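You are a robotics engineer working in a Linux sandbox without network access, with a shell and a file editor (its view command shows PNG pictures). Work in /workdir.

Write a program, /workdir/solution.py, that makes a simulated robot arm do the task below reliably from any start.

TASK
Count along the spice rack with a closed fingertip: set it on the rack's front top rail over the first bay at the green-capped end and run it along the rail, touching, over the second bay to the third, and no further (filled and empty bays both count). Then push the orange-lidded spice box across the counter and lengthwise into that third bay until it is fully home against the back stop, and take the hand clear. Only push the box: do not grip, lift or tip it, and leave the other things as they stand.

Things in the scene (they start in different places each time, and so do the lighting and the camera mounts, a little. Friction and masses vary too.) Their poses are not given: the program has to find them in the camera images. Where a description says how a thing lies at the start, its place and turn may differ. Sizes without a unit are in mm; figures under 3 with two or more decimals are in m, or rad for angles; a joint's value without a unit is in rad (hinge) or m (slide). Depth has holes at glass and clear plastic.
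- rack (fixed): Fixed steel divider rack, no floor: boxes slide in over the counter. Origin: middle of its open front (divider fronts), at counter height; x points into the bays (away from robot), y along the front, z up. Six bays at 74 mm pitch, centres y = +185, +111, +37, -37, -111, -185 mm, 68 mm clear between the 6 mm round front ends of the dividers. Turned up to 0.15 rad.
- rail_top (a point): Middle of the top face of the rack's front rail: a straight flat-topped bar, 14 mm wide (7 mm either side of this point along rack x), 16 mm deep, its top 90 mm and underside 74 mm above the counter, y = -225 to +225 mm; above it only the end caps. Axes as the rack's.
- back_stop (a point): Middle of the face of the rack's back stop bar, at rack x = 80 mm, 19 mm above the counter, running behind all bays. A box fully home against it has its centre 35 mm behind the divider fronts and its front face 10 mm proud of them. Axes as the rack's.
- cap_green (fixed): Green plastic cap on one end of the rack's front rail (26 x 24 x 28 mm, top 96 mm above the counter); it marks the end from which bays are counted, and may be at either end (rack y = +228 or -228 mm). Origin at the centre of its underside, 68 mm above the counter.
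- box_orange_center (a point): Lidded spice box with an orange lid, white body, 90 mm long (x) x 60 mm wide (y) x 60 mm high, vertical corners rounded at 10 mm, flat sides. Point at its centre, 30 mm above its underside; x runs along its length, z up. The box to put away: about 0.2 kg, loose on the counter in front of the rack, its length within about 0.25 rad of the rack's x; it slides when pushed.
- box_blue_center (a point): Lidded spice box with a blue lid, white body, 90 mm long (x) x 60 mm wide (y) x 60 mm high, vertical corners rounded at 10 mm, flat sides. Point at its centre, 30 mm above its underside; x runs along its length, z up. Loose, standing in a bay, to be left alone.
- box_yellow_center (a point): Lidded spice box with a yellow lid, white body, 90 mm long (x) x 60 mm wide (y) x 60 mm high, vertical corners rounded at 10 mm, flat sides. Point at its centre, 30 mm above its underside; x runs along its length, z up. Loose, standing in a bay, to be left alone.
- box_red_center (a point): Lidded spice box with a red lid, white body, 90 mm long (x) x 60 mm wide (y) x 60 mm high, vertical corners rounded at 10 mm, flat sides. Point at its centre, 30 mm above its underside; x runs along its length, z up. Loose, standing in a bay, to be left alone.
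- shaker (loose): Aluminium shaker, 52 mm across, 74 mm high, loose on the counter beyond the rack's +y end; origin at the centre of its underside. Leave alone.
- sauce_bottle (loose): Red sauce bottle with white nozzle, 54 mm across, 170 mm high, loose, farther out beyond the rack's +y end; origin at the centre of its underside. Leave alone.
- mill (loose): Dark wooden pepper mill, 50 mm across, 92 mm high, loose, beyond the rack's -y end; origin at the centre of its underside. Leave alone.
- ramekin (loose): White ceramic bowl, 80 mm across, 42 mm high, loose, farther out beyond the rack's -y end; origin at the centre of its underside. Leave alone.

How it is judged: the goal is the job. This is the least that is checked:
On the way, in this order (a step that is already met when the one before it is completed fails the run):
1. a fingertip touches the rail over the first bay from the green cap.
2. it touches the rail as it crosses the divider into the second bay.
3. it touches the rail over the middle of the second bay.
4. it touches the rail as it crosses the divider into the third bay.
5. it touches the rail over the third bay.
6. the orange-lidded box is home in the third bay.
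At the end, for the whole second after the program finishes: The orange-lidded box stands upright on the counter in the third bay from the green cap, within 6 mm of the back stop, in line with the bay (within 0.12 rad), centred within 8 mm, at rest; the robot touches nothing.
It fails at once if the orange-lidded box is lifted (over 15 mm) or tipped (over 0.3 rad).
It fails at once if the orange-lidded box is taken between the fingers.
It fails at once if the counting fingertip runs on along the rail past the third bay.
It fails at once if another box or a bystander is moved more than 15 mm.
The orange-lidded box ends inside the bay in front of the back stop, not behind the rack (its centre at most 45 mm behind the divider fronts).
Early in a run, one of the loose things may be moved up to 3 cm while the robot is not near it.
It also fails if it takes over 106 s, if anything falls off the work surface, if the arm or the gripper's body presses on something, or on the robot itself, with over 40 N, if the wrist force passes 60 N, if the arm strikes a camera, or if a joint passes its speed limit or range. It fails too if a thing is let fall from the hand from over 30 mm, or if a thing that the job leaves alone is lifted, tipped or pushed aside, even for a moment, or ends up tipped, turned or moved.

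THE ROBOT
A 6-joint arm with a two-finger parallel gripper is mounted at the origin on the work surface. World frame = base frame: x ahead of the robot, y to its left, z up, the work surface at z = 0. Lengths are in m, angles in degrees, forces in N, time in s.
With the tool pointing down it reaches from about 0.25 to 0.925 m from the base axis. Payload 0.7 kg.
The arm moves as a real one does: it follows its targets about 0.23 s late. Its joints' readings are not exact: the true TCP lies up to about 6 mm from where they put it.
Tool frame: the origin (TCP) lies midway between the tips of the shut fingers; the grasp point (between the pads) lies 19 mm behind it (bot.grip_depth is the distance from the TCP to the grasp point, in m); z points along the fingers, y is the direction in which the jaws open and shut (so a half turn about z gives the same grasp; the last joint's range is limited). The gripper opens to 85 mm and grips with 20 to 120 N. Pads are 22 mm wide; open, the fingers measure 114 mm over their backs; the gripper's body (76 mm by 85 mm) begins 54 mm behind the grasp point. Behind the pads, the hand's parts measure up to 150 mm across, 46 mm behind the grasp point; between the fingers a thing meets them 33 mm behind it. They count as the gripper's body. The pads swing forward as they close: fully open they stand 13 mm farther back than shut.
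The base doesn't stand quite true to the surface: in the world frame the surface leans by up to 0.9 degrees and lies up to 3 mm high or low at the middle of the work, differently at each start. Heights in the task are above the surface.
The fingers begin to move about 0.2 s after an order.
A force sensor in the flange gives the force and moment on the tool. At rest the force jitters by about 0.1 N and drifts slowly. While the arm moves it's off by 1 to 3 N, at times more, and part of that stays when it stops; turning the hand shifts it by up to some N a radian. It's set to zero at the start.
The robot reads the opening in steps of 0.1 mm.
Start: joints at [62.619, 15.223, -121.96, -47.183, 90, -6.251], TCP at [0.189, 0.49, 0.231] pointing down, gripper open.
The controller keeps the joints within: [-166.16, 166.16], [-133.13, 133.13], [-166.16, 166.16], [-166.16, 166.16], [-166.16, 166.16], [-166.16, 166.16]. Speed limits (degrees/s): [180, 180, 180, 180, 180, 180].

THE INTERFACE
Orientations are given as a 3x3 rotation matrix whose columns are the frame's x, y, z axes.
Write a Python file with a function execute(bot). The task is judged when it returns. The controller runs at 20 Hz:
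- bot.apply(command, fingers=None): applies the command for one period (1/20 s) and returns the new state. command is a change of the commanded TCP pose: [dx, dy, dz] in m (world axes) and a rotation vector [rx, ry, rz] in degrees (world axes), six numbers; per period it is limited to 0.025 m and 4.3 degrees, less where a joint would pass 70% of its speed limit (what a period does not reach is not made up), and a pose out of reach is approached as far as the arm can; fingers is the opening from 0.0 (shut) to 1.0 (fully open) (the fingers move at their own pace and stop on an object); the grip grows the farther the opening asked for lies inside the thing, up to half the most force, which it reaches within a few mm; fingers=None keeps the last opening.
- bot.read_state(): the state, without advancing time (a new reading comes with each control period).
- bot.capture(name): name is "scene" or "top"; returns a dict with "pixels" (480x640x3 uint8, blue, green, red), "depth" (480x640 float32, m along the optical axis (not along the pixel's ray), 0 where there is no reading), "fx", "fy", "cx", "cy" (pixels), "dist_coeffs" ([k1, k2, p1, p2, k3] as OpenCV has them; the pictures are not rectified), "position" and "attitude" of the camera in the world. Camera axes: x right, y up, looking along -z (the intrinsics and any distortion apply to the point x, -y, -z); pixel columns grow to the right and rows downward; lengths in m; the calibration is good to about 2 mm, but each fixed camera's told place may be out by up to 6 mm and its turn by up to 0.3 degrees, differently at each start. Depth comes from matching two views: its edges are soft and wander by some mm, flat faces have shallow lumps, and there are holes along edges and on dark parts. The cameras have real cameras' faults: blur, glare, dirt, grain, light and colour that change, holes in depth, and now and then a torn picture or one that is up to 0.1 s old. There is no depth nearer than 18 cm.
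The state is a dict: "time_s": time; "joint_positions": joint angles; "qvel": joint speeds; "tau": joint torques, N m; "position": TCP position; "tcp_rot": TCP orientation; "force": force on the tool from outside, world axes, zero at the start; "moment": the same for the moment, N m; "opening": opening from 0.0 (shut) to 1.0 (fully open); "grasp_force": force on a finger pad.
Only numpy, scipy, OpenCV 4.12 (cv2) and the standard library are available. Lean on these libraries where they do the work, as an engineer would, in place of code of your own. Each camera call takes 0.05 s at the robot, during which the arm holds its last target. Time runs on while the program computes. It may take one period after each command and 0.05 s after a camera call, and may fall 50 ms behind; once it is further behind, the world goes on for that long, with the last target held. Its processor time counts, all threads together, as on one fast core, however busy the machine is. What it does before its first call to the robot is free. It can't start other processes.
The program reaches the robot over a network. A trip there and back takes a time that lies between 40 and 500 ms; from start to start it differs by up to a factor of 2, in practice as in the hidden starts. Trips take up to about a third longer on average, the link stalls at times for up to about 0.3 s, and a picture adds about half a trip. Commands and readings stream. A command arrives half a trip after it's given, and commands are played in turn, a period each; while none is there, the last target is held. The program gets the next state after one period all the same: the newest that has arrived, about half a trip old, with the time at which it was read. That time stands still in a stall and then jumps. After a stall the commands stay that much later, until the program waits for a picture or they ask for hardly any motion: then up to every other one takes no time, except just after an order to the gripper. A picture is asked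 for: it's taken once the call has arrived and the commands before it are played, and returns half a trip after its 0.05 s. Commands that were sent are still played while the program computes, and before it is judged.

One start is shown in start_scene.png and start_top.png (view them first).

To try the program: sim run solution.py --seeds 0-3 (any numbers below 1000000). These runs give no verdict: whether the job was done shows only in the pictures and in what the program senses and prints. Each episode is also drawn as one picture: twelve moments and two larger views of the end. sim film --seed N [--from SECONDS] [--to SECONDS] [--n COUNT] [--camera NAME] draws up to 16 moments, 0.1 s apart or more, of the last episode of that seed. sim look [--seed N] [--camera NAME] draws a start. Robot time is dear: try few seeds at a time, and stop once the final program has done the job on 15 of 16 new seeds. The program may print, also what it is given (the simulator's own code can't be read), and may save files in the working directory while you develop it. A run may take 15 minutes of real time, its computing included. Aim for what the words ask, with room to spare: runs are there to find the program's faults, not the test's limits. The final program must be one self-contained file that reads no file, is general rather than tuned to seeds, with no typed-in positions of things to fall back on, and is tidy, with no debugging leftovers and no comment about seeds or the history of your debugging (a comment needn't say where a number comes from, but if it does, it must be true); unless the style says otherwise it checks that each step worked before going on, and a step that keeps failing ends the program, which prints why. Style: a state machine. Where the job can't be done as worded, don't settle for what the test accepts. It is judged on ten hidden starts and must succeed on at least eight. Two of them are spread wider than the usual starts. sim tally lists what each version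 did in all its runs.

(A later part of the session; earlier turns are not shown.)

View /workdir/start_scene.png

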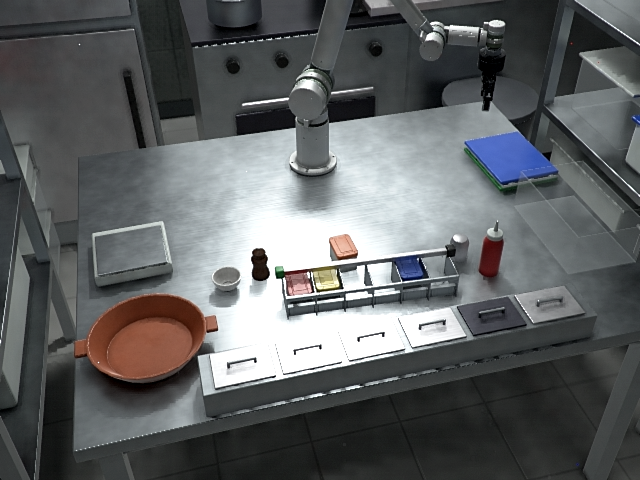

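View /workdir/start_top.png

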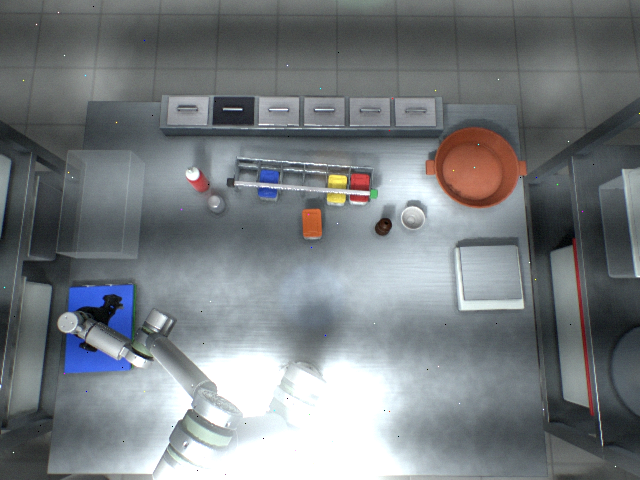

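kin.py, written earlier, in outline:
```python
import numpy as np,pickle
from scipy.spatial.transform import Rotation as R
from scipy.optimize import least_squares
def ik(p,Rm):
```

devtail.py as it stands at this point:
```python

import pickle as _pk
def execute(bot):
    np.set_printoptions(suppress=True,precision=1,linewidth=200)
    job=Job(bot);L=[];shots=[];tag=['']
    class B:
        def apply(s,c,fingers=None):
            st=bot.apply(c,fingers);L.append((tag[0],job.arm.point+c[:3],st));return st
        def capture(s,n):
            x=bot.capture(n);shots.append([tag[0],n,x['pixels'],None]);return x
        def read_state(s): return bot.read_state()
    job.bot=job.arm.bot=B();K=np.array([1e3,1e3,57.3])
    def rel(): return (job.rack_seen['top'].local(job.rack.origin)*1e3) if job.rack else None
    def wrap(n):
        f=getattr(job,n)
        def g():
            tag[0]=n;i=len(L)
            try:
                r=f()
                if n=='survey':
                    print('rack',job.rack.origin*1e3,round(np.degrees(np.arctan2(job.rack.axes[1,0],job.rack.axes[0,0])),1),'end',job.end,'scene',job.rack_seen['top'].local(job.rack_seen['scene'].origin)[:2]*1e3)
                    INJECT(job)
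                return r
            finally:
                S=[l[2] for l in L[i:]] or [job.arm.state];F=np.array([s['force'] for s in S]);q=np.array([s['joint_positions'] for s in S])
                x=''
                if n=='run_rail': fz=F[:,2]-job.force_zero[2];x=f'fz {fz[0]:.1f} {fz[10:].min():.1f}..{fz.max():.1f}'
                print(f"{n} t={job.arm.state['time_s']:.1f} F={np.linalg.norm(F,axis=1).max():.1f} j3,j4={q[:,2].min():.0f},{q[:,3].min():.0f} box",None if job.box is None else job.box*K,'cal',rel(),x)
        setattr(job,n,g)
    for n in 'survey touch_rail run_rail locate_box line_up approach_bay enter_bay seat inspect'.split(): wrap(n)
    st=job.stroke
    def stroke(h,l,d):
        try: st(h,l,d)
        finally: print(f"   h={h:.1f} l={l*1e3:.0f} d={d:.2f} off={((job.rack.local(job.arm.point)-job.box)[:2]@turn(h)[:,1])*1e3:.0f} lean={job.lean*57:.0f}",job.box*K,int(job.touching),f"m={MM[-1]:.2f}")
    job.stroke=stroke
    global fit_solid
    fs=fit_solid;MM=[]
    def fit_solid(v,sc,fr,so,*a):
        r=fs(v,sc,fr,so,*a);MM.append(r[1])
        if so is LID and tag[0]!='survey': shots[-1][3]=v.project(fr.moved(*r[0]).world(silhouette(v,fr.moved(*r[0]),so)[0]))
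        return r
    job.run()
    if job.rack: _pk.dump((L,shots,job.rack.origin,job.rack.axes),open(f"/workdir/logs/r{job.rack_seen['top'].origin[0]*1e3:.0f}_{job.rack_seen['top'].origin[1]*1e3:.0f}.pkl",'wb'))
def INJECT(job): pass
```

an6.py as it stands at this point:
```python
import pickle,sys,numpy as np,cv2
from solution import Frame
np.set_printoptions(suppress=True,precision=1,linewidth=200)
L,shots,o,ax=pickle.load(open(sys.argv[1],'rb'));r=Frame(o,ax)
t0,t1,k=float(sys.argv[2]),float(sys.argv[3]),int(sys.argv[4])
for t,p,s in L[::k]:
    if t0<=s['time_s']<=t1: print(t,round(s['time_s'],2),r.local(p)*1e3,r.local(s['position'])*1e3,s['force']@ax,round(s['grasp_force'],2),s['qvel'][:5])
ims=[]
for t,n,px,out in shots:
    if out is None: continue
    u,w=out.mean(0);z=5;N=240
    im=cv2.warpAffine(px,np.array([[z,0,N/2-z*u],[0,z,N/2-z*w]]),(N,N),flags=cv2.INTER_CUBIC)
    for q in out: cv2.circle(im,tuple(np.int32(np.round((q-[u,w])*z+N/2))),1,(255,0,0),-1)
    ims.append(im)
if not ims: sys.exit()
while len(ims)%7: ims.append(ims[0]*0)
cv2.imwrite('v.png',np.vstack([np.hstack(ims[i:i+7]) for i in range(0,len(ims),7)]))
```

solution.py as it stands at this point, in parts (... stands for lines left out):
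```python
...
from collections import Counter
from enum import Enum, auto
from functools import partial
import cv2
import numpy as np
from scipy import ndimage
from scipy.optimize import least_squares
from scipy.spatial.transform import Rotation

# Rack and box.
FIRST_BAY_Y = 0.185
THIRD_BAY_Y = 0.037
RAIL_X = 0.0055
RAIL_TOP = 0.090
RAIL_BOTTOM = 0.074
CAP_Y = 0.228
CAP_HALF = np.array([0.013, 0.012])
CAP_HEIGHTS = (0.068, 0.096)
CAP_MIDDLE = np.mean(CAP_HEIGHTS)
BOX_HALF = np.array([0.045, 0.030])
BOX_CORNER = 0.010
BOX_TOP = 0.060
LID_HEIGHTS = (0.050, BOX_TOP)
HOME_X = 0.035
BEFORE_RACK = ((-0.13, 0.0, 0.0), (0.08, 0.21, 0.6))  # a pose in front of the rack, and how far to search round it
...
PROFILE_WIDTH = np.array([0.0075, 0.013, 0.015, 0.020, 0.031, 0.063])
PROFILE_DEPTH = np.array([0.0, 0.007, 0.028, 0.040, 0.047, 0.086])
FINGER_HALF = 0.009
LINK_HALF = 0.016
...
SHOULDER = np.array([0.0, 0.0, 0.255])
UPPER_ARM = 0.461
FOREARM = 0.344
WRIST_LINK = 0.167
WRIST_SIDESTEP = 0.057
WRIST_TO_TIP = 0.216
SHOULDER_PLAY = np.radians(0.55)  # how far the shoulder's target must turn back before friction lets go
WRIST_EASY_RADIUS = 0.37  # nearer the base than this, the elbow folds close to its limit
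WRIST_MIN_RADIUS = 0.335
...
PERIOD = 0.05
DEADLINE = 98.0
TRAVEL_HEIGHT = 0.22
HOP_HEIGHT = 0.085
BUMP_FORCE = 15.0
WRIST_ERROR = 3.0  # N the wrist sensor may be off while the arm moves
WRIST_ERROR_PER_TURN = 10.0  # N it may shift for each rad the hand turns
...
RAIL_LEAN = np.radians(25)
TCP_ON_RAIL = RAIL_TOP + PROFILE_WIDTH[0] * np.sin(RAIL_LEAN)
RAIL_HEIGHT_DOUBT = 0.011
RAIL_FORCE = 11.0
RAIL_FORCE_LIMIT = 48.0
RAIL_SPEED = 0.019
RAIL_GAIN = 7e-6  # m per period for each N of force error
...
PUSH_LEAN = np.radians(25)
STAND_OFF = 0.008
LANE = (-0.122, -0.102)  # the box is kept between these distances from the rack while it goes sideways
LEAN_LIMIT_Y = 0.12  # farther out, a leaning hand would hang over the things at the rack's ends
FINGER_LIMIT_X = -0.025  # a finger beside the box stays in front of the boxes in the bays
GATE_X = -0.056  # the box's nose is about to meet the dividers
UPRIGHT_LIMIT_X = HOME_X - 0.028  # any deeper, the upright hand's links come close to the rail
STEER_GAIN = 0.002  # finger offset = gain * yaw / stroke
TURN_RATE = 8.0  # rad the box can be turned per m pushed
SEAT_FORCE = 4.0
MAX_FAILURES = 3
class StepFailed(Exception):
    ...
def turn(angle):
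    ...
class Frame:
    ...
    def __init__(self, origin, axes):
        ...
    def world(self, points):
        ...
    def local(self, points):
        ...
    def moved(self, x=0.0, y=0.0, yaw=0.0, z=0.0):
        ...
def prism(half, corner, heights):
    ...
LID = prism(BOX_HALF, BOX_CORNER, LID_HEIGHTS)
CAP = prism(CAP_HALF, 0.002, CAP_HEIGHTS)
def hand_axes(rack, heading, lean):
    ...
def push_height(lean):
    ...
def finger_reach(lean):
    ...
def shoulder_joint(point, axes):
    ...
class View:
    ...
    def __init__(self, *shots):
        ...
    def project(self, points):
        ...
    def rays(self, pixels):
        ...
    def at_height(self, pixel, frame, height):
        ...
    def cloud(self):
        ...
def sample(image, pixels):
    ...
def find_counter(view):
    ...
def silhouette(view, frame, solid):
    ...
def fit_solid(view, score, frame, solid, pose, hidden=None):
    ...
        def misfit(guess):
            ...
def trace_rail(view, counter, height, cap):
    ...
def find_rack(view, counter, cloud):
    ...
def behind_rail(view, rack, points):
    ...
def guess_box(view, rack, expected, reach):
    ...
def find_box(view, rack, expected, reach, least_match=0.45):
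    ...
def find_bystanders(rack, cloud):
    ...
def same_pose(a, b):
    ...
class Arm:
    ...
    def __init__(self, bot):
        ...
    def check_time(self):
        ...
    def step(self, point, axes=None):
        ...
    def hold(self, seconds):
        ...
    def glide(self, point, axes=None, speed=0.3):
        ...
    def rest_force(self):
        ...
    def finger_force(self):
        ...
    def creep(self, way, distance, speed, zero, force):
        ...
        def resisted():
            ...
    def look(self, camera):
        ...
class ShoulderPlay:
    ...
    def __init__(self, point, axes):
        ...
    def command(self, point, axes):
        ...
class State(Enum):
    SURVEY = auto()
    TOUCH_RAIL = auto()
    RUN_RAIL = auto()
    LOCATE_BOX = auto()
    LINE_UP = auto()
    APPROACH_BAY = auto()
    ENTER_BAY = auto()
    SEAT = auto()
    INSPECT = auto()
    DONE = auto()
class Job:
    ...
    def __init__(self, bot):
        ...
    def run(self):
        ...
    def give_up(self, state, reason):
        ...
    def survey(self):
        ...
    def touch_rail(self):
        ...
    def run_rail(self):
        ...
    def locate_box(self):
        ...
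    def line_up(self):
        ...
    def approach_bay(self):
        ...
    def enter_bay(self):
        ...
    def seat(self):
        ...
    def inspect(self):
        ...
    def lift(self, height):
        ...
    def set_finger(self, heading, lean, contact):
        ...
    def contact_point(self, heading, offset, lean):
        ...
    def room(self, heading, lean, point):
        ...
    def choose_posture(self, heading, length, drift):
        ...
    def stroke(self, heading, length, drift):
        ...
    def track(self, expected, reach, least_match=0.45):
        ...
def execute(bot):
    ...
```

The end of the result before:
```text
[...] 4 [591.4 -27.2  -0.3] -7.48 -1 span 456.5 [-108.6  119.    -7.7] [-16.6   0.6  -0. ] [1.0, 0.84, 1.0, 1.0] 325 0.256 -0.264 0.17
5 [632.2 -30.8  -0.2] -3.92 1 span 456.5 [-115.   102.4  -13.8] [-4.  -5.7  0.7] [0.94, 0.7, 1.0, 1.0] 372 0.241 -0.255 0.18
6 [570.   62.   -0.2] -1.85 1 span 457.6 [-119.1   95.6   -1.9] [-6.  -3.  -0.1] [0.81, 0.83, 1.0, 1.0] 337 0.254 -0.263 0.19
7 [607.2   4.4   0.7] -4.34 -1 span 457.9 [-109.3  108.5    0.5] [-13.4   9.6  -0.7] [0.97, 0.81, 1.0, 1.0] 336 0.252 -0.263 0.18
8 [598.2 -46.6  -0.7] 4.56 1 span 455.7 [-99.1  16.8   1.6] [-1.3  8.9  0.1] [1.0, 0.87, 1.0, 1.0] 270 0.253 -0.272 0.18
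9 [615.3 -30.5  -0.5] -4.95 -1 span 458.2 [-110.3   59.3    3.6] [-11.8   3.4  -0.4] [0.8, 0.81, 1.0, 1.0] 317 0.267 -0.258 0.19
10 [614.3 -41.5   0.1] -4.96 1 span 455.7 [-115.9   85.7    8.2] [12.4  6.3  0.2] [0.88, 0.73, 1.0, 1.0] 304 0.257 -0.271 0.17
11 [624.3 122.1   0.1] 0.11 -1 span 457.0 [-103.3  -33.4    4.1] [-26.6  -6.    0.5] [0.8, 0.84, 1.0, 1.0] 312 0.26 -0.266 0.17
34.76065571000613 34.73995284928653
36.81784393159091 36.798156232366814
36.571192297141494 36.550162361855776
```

```bash
cd /workdir; sed -i 's/RAIL_X = 0.0055/RAIL_X = 0.007/' solution.py; sed -i "s/fz=F\[:,2\]-job.force_zero\[2\];/fz=np.array([2*s['grasp_force'] for s in S]);/; s/x\['pixels'\],None/x['pixels'],None,{k:v for k,v in x.items() if k not in('pixels','depth')}/" devtail.py; sed -i 's/for t,n,px,out in shots/for t,n,px,out,*_ in shots/' an6.py; cat solution.py devtail.py > dev.py; sim run dev.py --seeds 114,134,1,127 | grep -v drawn
```

```text
seed 114: ran (67.47 s, 0.38 s of it while the program computed)
  peaks (forces smoothed over 0.04 s; joint_speed as a share of its limit): {'wrist_N': 35.31, 'joint_speed': 0.44}
  printed:
    rack [ 563.7 -153.3    2.1] 3.4 end 1 scene [-1.2 13.4]
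    survey t=0.0 F=0.0 j3,j4=-122,-47 box [-107.1 -127.7    8.9] cal [-0.2  4.7  0. ] 
    touch_rail t=12.4 F=13.1 j3,j4=-134,-64 box [-107.1 -127.7    8.9] cal [-0.2  4.7 -6.3] 
    run_rail t=21.1 F=32.9 j3,j4=-123,-64 box [-107.1 -127.7    8.9] cal [-0.2  4.7 -7. ] fz 10.5 5.4..25.8
    locate_box t=23.4 F=14.3 j3,j4=-137,-70 box [-107.3 -127.7    8.8] cal [-0.2  4.7 -7. ] 
       h=1.6 l=25 d=-0.00 off=17 lean=0 [-102.6 -114.9    1.3] 1 m=0.95
       h=1.6 l=40 d=-0.00 off=1 lean=0 [-102.7  -74.7   -1.7] 1 m=0.80
       h=1.6 l=40 d=-0.00 off=-2 lean=25 [-102.8  -36.2   -1.5] 1 m=0.89
       h=1.6 l=40 d=-0.00 off=-2 lean=25 [-103.     4.1   -1.7] 1 m=0.88
       h=1.6 l=33 d=-0.00 off=-2 lean=25 [-103.    37.4   -1.7] 1 m=0.88
    line_up t=38.5 F=4.7 j3,j4=-138,-83 box [-103.    37.4   -1.7] cal [-0.2 10.5 -7. ] 
       h=0.0 l=22 d=-0.02 off=-3 lean=-0 [-93.3  38.6  -0.6] 1 m=1.00
       h=0.0 l=22 d=-0.07 off=2 lean=-0 [-70.7  36.9  -0.4] 1 m=0.96
       h=0.0 l=15 d=0.00 off=3 lean=-0 [-56.1  36.6  -0.7] 1 m=1.00
    approach_bay t=46.4 F=4.7 j3,j4=-150,-107 box [-56.1  36.6  -0.7] cal [ 7.4 10.5 -7. ] 
    enter_bay t=53.2 F=2.2 j3,j4=-140,-95 box [ 7. 37.  0.] cal [ 7.4 10.5 -7. ] 
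    seat t=61.2 F=18.1 j3,j4=-140,-136 box [35. 37.  0.] cal [ 7.4 10.5 -7. ] 
    inspect t=66.0 F=18.8 j3,j4=-151,-134 box [33.9 36.4 -0.5] cal [ 7.4 10.5 -7. ] 
    Done: the orange-lidded box is home in the third bay.
seed 134: ran (58.31 s, 0.38 s of it while the program computed)
  peaks (forces smoothed over 0.04 s; joint_speed as a share of its limit): {'wrist_N': 29.59, 'joint_speed': 0.42}
  printed:
    rack [596.2 -43.6  -0.6] 4.6 end 1 scene [-1.3  8.9]
    survey t=0.0 F=0.0 j3,j4=-122,-47 box [-97.6  16.8   1.6] cal [-0.2  3.1 -0. ] 
    touch_rail t=12.4 F=14.2 j3,j4=-129,-64 box [-97.6  16.8   1.6] cal [-0.2  3.1 -6.4] 
    run_rail t=21.1 F=30.9 j3,j4=-117,-64 box [-97.6  16.8   1.6] cal [-0.2  3.1 -6.7] fz 10.8 8.3..20.8
    locate_box t=23.4 F=16.9 j3,j4=-133,-66 box [-97.3  16.8   2. ] cal [-0.2  3.1 -6.7] 
       h=1.6 l=20 d=0.09 off=4 lean=25 [-95.3  24.3   0.3] 1 m=0.78
       h=1.6 l=13 d=0.13 off=-3 lean=25 [-96.4  37.3  -1.2] 1 m=0.78
    line_up t=29.8 F=4.0 j3,j4=-134,-70 box [-96.4  37.3  -1.2] cal [-0.2 11.4 -6.7] 
       h=0.0 l=22 d=-0.01 off=-4 lean=-0 [-82.4  39.9  -0.4] 1 m=0.85
       h=0.0 l=22 d=-0.12 off=4 lean=-0 [-60.9  37.6   1. ] 1 m=0.85
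       h=0.0 l=5 d=-0.04 off=5 lean=-0 [-55.2  37.    0.3] 1 m=0.96
    approach_bay t=37.5 F=4.0 j3,j4=-146,-99 box [-55.2  37.    0.3] cal [ 3.5 11.4 -6.7] 
    enter_bay t=44.2 F=1.9 j3,j4=-137,-90 box [ 7. 37.  0.] cal [ 3.5 11.4 -6.7] 
    seat t=52.3 F=16.0 j3,j4=-138,-134 box [35. 37.  0.] cal [ 3.5 11.4 -6.7] 
    inspect t=56.9 F=16.7 j3,j4=-144,-131 box [34.3 35.4 -4.1] cal [ 3.5 11.4 -6.7] 
    Done: the orange-lidded box is home in the third bay.
seed 1: ran (58.79 s, 0.37 s of it while the program computed)
  peaks (forces smoothed over 0.04 s; joint_speed as a share of its limit): {'wrist_N': 19.29, 'joint_speed': 0.45}
  printed:
    rack [540.4  54.3   0.3] 7.8 end -1 scene [ 12.5 -12.1]
    survey t=0.0 F=0.0 j3,j4=-122,-47 box [-106.4  -58.2   13.8] cal [ 1.9 -4.2  0. ] 
    touch_rail t=12.4 F=16.7 j3,j4=-136,-83 box [-106.4  -58.2   13.8] cal [ 1.9 -4.2 -4.6] 
    run_rail t=21.2 F=20.0 j3,j4=-125,-83 box [-106.4  -58.2   13.8] cal [ 1.9 -4.2 -5.1] fz 9.8 5.8..13.5
    locate_box t=23.4 F=19.5 j3,j4=-141,-75 box [-106.8  -58.1   13.7] cal [ 1.9 -4.2 -5.1] 
       h=1.6 l=23 d=-0.00 off=27 lean=25 [-100.9  -44.     4.9] 1 m=1.00
       h=1.6 l=7 d=0.02 off=15 lean=25 [-100.   -38.5    2.1] 1 m=0.89
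    line_up t=29.8 F=7.1 j3,j4=-141,-76 box [-100.   -38.5    2.1] cal [ 1.9 -4.  -5.1] 
       h=0.0 l=22 d=0.07 off=1 lean=-0 [-82.  -38.4  -1.3] 1 m=0.97
       h=0.0 l=22 d=0.07 off=-4 lean=-0 [-60.1 -38.3  -1.9] 1 m=0.92
       h=0.0 l=4 d=0.09 off=-9 lean=-0 [-57.3 -38.4  -2.2] 1 m=0.84
    approach_bay t=37.8 F=6.2 j3,j4=-154,-109 box [-57.3 -38.4  -2.2] cal [ 3.3 -4.  -5.1] 
    enter_bay t=44.8 F=2.7 j3,j4=-145,-98 box [  7. -37.   0.] cal [ 3.3 -4.  -5.1] 
    seat t=52.9 F=18.0 j3,j4=-145,-144 box [ 35. -37.   0.] cal [ 3.3 -4.  -5.1] 
    inspect t=57.3 F=18.5 j3,j4=-148,-141 box [ 36.4 -37.4  -1.3] cal [ 3.3 -4.  -5.1] 
    Done: the orange-lidded box is home in the third bay.
seed 127: ran (62.28 s, 0.36 s of it while the program computed)
  peaks (forces smoothed over 0.04 s; joint_speed as a share of its limit): {'wrist_N': 30.12, 'joint_speed': 0.48}
  printed:
    rack [496.3 -54.4  -0.8] 6.8 end 1 scene [-22.7   5.7]
    survey t=0.0 F=0.0 j3,j4=-122,-47 box [-100.3  -71.3    1.5] cal [-3.4  2.   0. ] 
    touch_rail t=11.9 F=15.0 j3,j4=-136,-78 box [-100.3  -71.3    1.5] cal [-3.4  2.  -5.3] 
    run_rail t=20.6 F=30.6 j3,j4=-136,-78 box [-100.3  -71.3    1.5] cal [-3.4  2.  -5.4] fz 13.3 7.6..21.4
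    locate_box t=22.9 F=16.9 j3,j4=-151,-79 box [-100.2  -71.4    1.3] cal [-3.4  2.  -5.4] 
       h=1.6 l=40 d=0.02 off=3 lean=25 [-98.7 -36.1  -1. ] 1 m=0.83
       h=1.6 l=40 d=0.05 off=-4 lean=25 [-102.2    4.5   -0.4] 1 m=0.78
       h=1.6 l=32 d=-0.00 off=-5 lean=25 [-103.2   37.2    1.5] 1 m=0.78
    line_up t=32.8 F=4.3 j3,j4=-151,-82 box [-103.2   37.2    1.5] cal [-3.4  1.7 -5.4] 
       h=0.0 l=22 d=-0.01 off=4 lean=-13 [-85.1  36.2  -1.3] 1 m=1.00
       h=0.0 l=22 d=0.03 off=-2 lean=-7 [-62.   35.6  -1.9] 1 m=1.00
       h=0.0 l=6 d=0.09 off=-8 lean=-1 [-58.4  35.   -0.3] 1 m=1.00
    approach_bay t=41.4 F=4.2 j3,j4=-158,-115 box [-58.4  35.   -0.3] cal [-2.9  1.7 -5.4] 
    enter_bay t=48.4 F=2.3 j3,j4=-155,-113 box [ 7. 37.  0.] cal [-2.9  1.7 -5.4] 
    seat t=56.3 F=18.9 j3,j4=-154,-164 box [35. 37.  0.] cal [-2.9  1.7 -5.4] 
    inspect t=60.8 F=19.7 j3,j4=-158,-161 box [34.5 36.9 -2.2] cal [-2.9  1.7 -5.4] 
    Done: the orange-lidded box is home in the third bay.
4 run
```

```bash
cd /workdir; cat > kin3.py <<'E'
from kin import *
from solution import *
np.set_printoptions(suppress=True,precision=0,linewidth=200)
dd=np.linspace(0,.086,400)
for lean,z in((25,.024),(20,.035),(18,.038),(15,.042),(12,.045),(10,.045),(0,.035)):
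    l=np.radians(lean);ah,up=turn(l)@[np.interp(dd,PROFILE_DEPTH,PROFILE_WIDTH),dd]
    reach=ah[z+up<=.06].max();cl=[reach+.01-ah[(z+e+up<=.09)&(z+e+up>=.074)].max() for e in(-.002,0,.002)]
    out=[]
    for x in(.46,.48,.5):
        r=Frame([x,0,0],np.eye(3))
        out+=[IK(r.world([f-reach,0,z]),hand_axes(r,0,l))[2:4] for f in(-.038-.010,-.01)]
    print(lean,z,'contact z',round((z+up[ah[z+up<=.06].argmax()])*1e3),'rail clearance',np.array(cl)*1e3,*out)
for x in(.46,.48):
  for bx in(-.1,-.12,-.14):
    r=Frame([x,0,0],np.eye(3));rad=x+bx-.045-.0146-.008;l=-np.arcsin(np.clip((.37-rad)/.216,0,.35))
    print(x,bx,round(np.degrees(l)),IK(r.world([bx-.045-.008-finger_reach(l),0,.035]),hand_axes(r,0,l)),'side',IK(r.world([bx-.015,.04,.024]),hand_axes(r,-np.pi/2,PUSH_LEAN)),IK(r.world([bx-.015,-.04,.024]),hand_axes(r,np.pi/2,PUSH_LEAN)))
E
python3 kin3.py; sim film --seed 127 --from 37 --to 57 --n 8 --camera scene
```

```text
25 0.024 contact z 36 rail clearance [7. 8. 8.] [-159. -176.] [-153. -161.] [-156. -168.] [-150. -154.] [-153. -160.] [-147. -148.]
20 0.035 contact z 46 rail clearance [6. 7. 8.] [-160. -163.] [-153. -148.] [-156. -154.] [-150. -141.] [-153. -147.] [-147. -136.]
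18 0.038 contact z 49 rail clearance [5. 7. 9.] [-160. -157.] [-153. -142.] [-156. -149.] [-150. -136.] [-153. -142.] [-146. -131.]
15 0.042 contact z 52 rail clearance [ 6.  8. 10.] [-159. -148.] [-152. -134.] [-156. -140.] [-149. -128.] [-152. -133.] [-146. -123.]
12 0.045 contact z 55 rail clearance [ 6.  8. 10.] [-158. -138.] [-151. -126.] [-155. -131.] [-148. -120.] [-151. -125.] [-145. -116.]
10 0.045 contact z 54 rail clearance [5. 7. 9.] [-157. -132.] [-151. -121.] [-154. -126.] [-147. -116.] [-150. -120.] [-144. -111.]
0 0.035 contact z 60 rail clearance [-14. -13. -11.] [-152. -107.] [-145.  -98.] [-148. -102.] [-142.  -95.] [-145.  -98.] [-139.  -91.]
0.46 -0.1 -20 [  -9.   35. -157.  -82.   87.] side [  12.   52. -157. -113.   66.] [ -30.   46. -156.  -99.  112.]
0.46 -0.12 -20 [ -10.   37. -161.  -87.   87.] side [  13.   55. -160. -120.   66.] [ -31.   48. -160. -104.  111.]
0.46 -0.14 -20 [ -10.   40. -165.  -95.   86.] side [  13.   60. -164. -128.   66.] [ -33.   51. -163. -110.  111.]
0.48 -0.1 -15 [  -9.   38. -157.  -89.   88.] side [  11.   50. -153. -108.   66.] [ -28.   44. -153.  -95.  112.]
0.48 -0.12 -20 [  -9.   35. -157.  -82.   87.] side [  12.   52. -157. -113.   66.] [ -30.   46. -156.  -99.  112.]
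0.48 -0.14 -20 [ -10.   37. -161.  -87.   87.] side [  13.   55. -160. -120.   66.] [ -31.   48. -160. -104.  111.]
picture: /workdir/pics/part_0_127.png
```

View /workdir/pics/part_0_127.png

```bash
cd /workdir; ls -t logs | head -4; ls pics; python3 an6.py logs/r596_-47.pkl 50.8 53.6 2; python3 - <<'E'
import cv2,glob,numpy as np
v=cv2.imread('v.png');f=cv2.imread(sorted(glob.glob('pics/film_*_134.png'))[-1]);c=cv2.resize(f[800:950,180:420],None,fx=7,fy=7,interpolation=cv2.INTER_CUBIC)
cv2.imwrite('v.png',np.vstack([v,c]))
E
```

View /workdir/v.png

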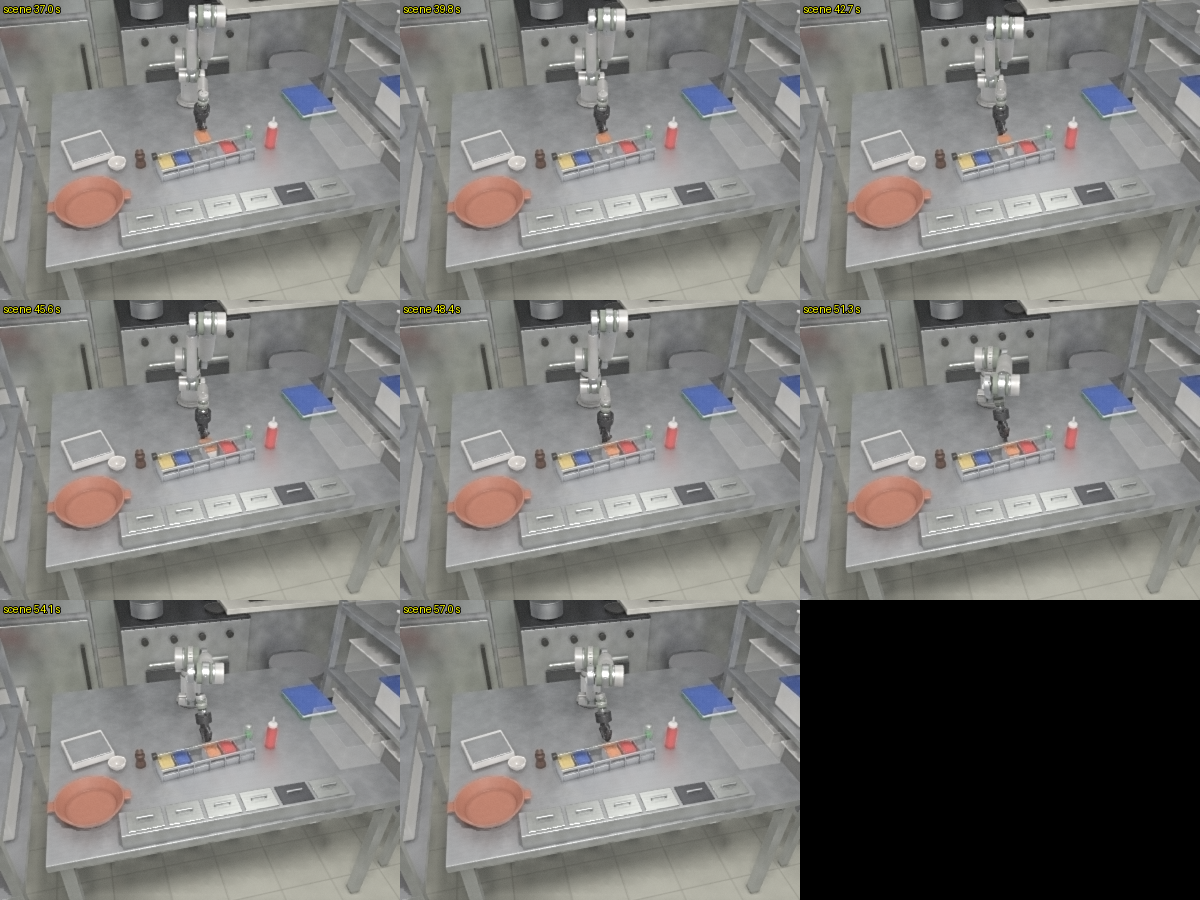

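```text
r564_-158.pkl
r597_-47.pkl
r538_58.pkl
r500_-56.pkl
film_10_3.png
film_13_0.png
film_13_1.png
film_13_2.png
film_18_105.png
film_18_114.png
film_18_122.png
film_18_123.png
film_18_134.png
film_26_1.png
film_26_114.png
film_26_127.png
film_26_134.png
film_9_3.png
look_2.png
part_0_127.png
Traceback (most recent call last):
  File "/workdir/an6.py", line 4, in <module>
    L,shots,o,ax=pickle.load(open(sys.argv[1],'rb'));r=Frame(o,ax)
                             ~~~~^^^^^^^^^^^^^^^^^^
FileNotFoundError: [Errno 2] No such file or directory: 'logs/r596_-47.pkl'
```

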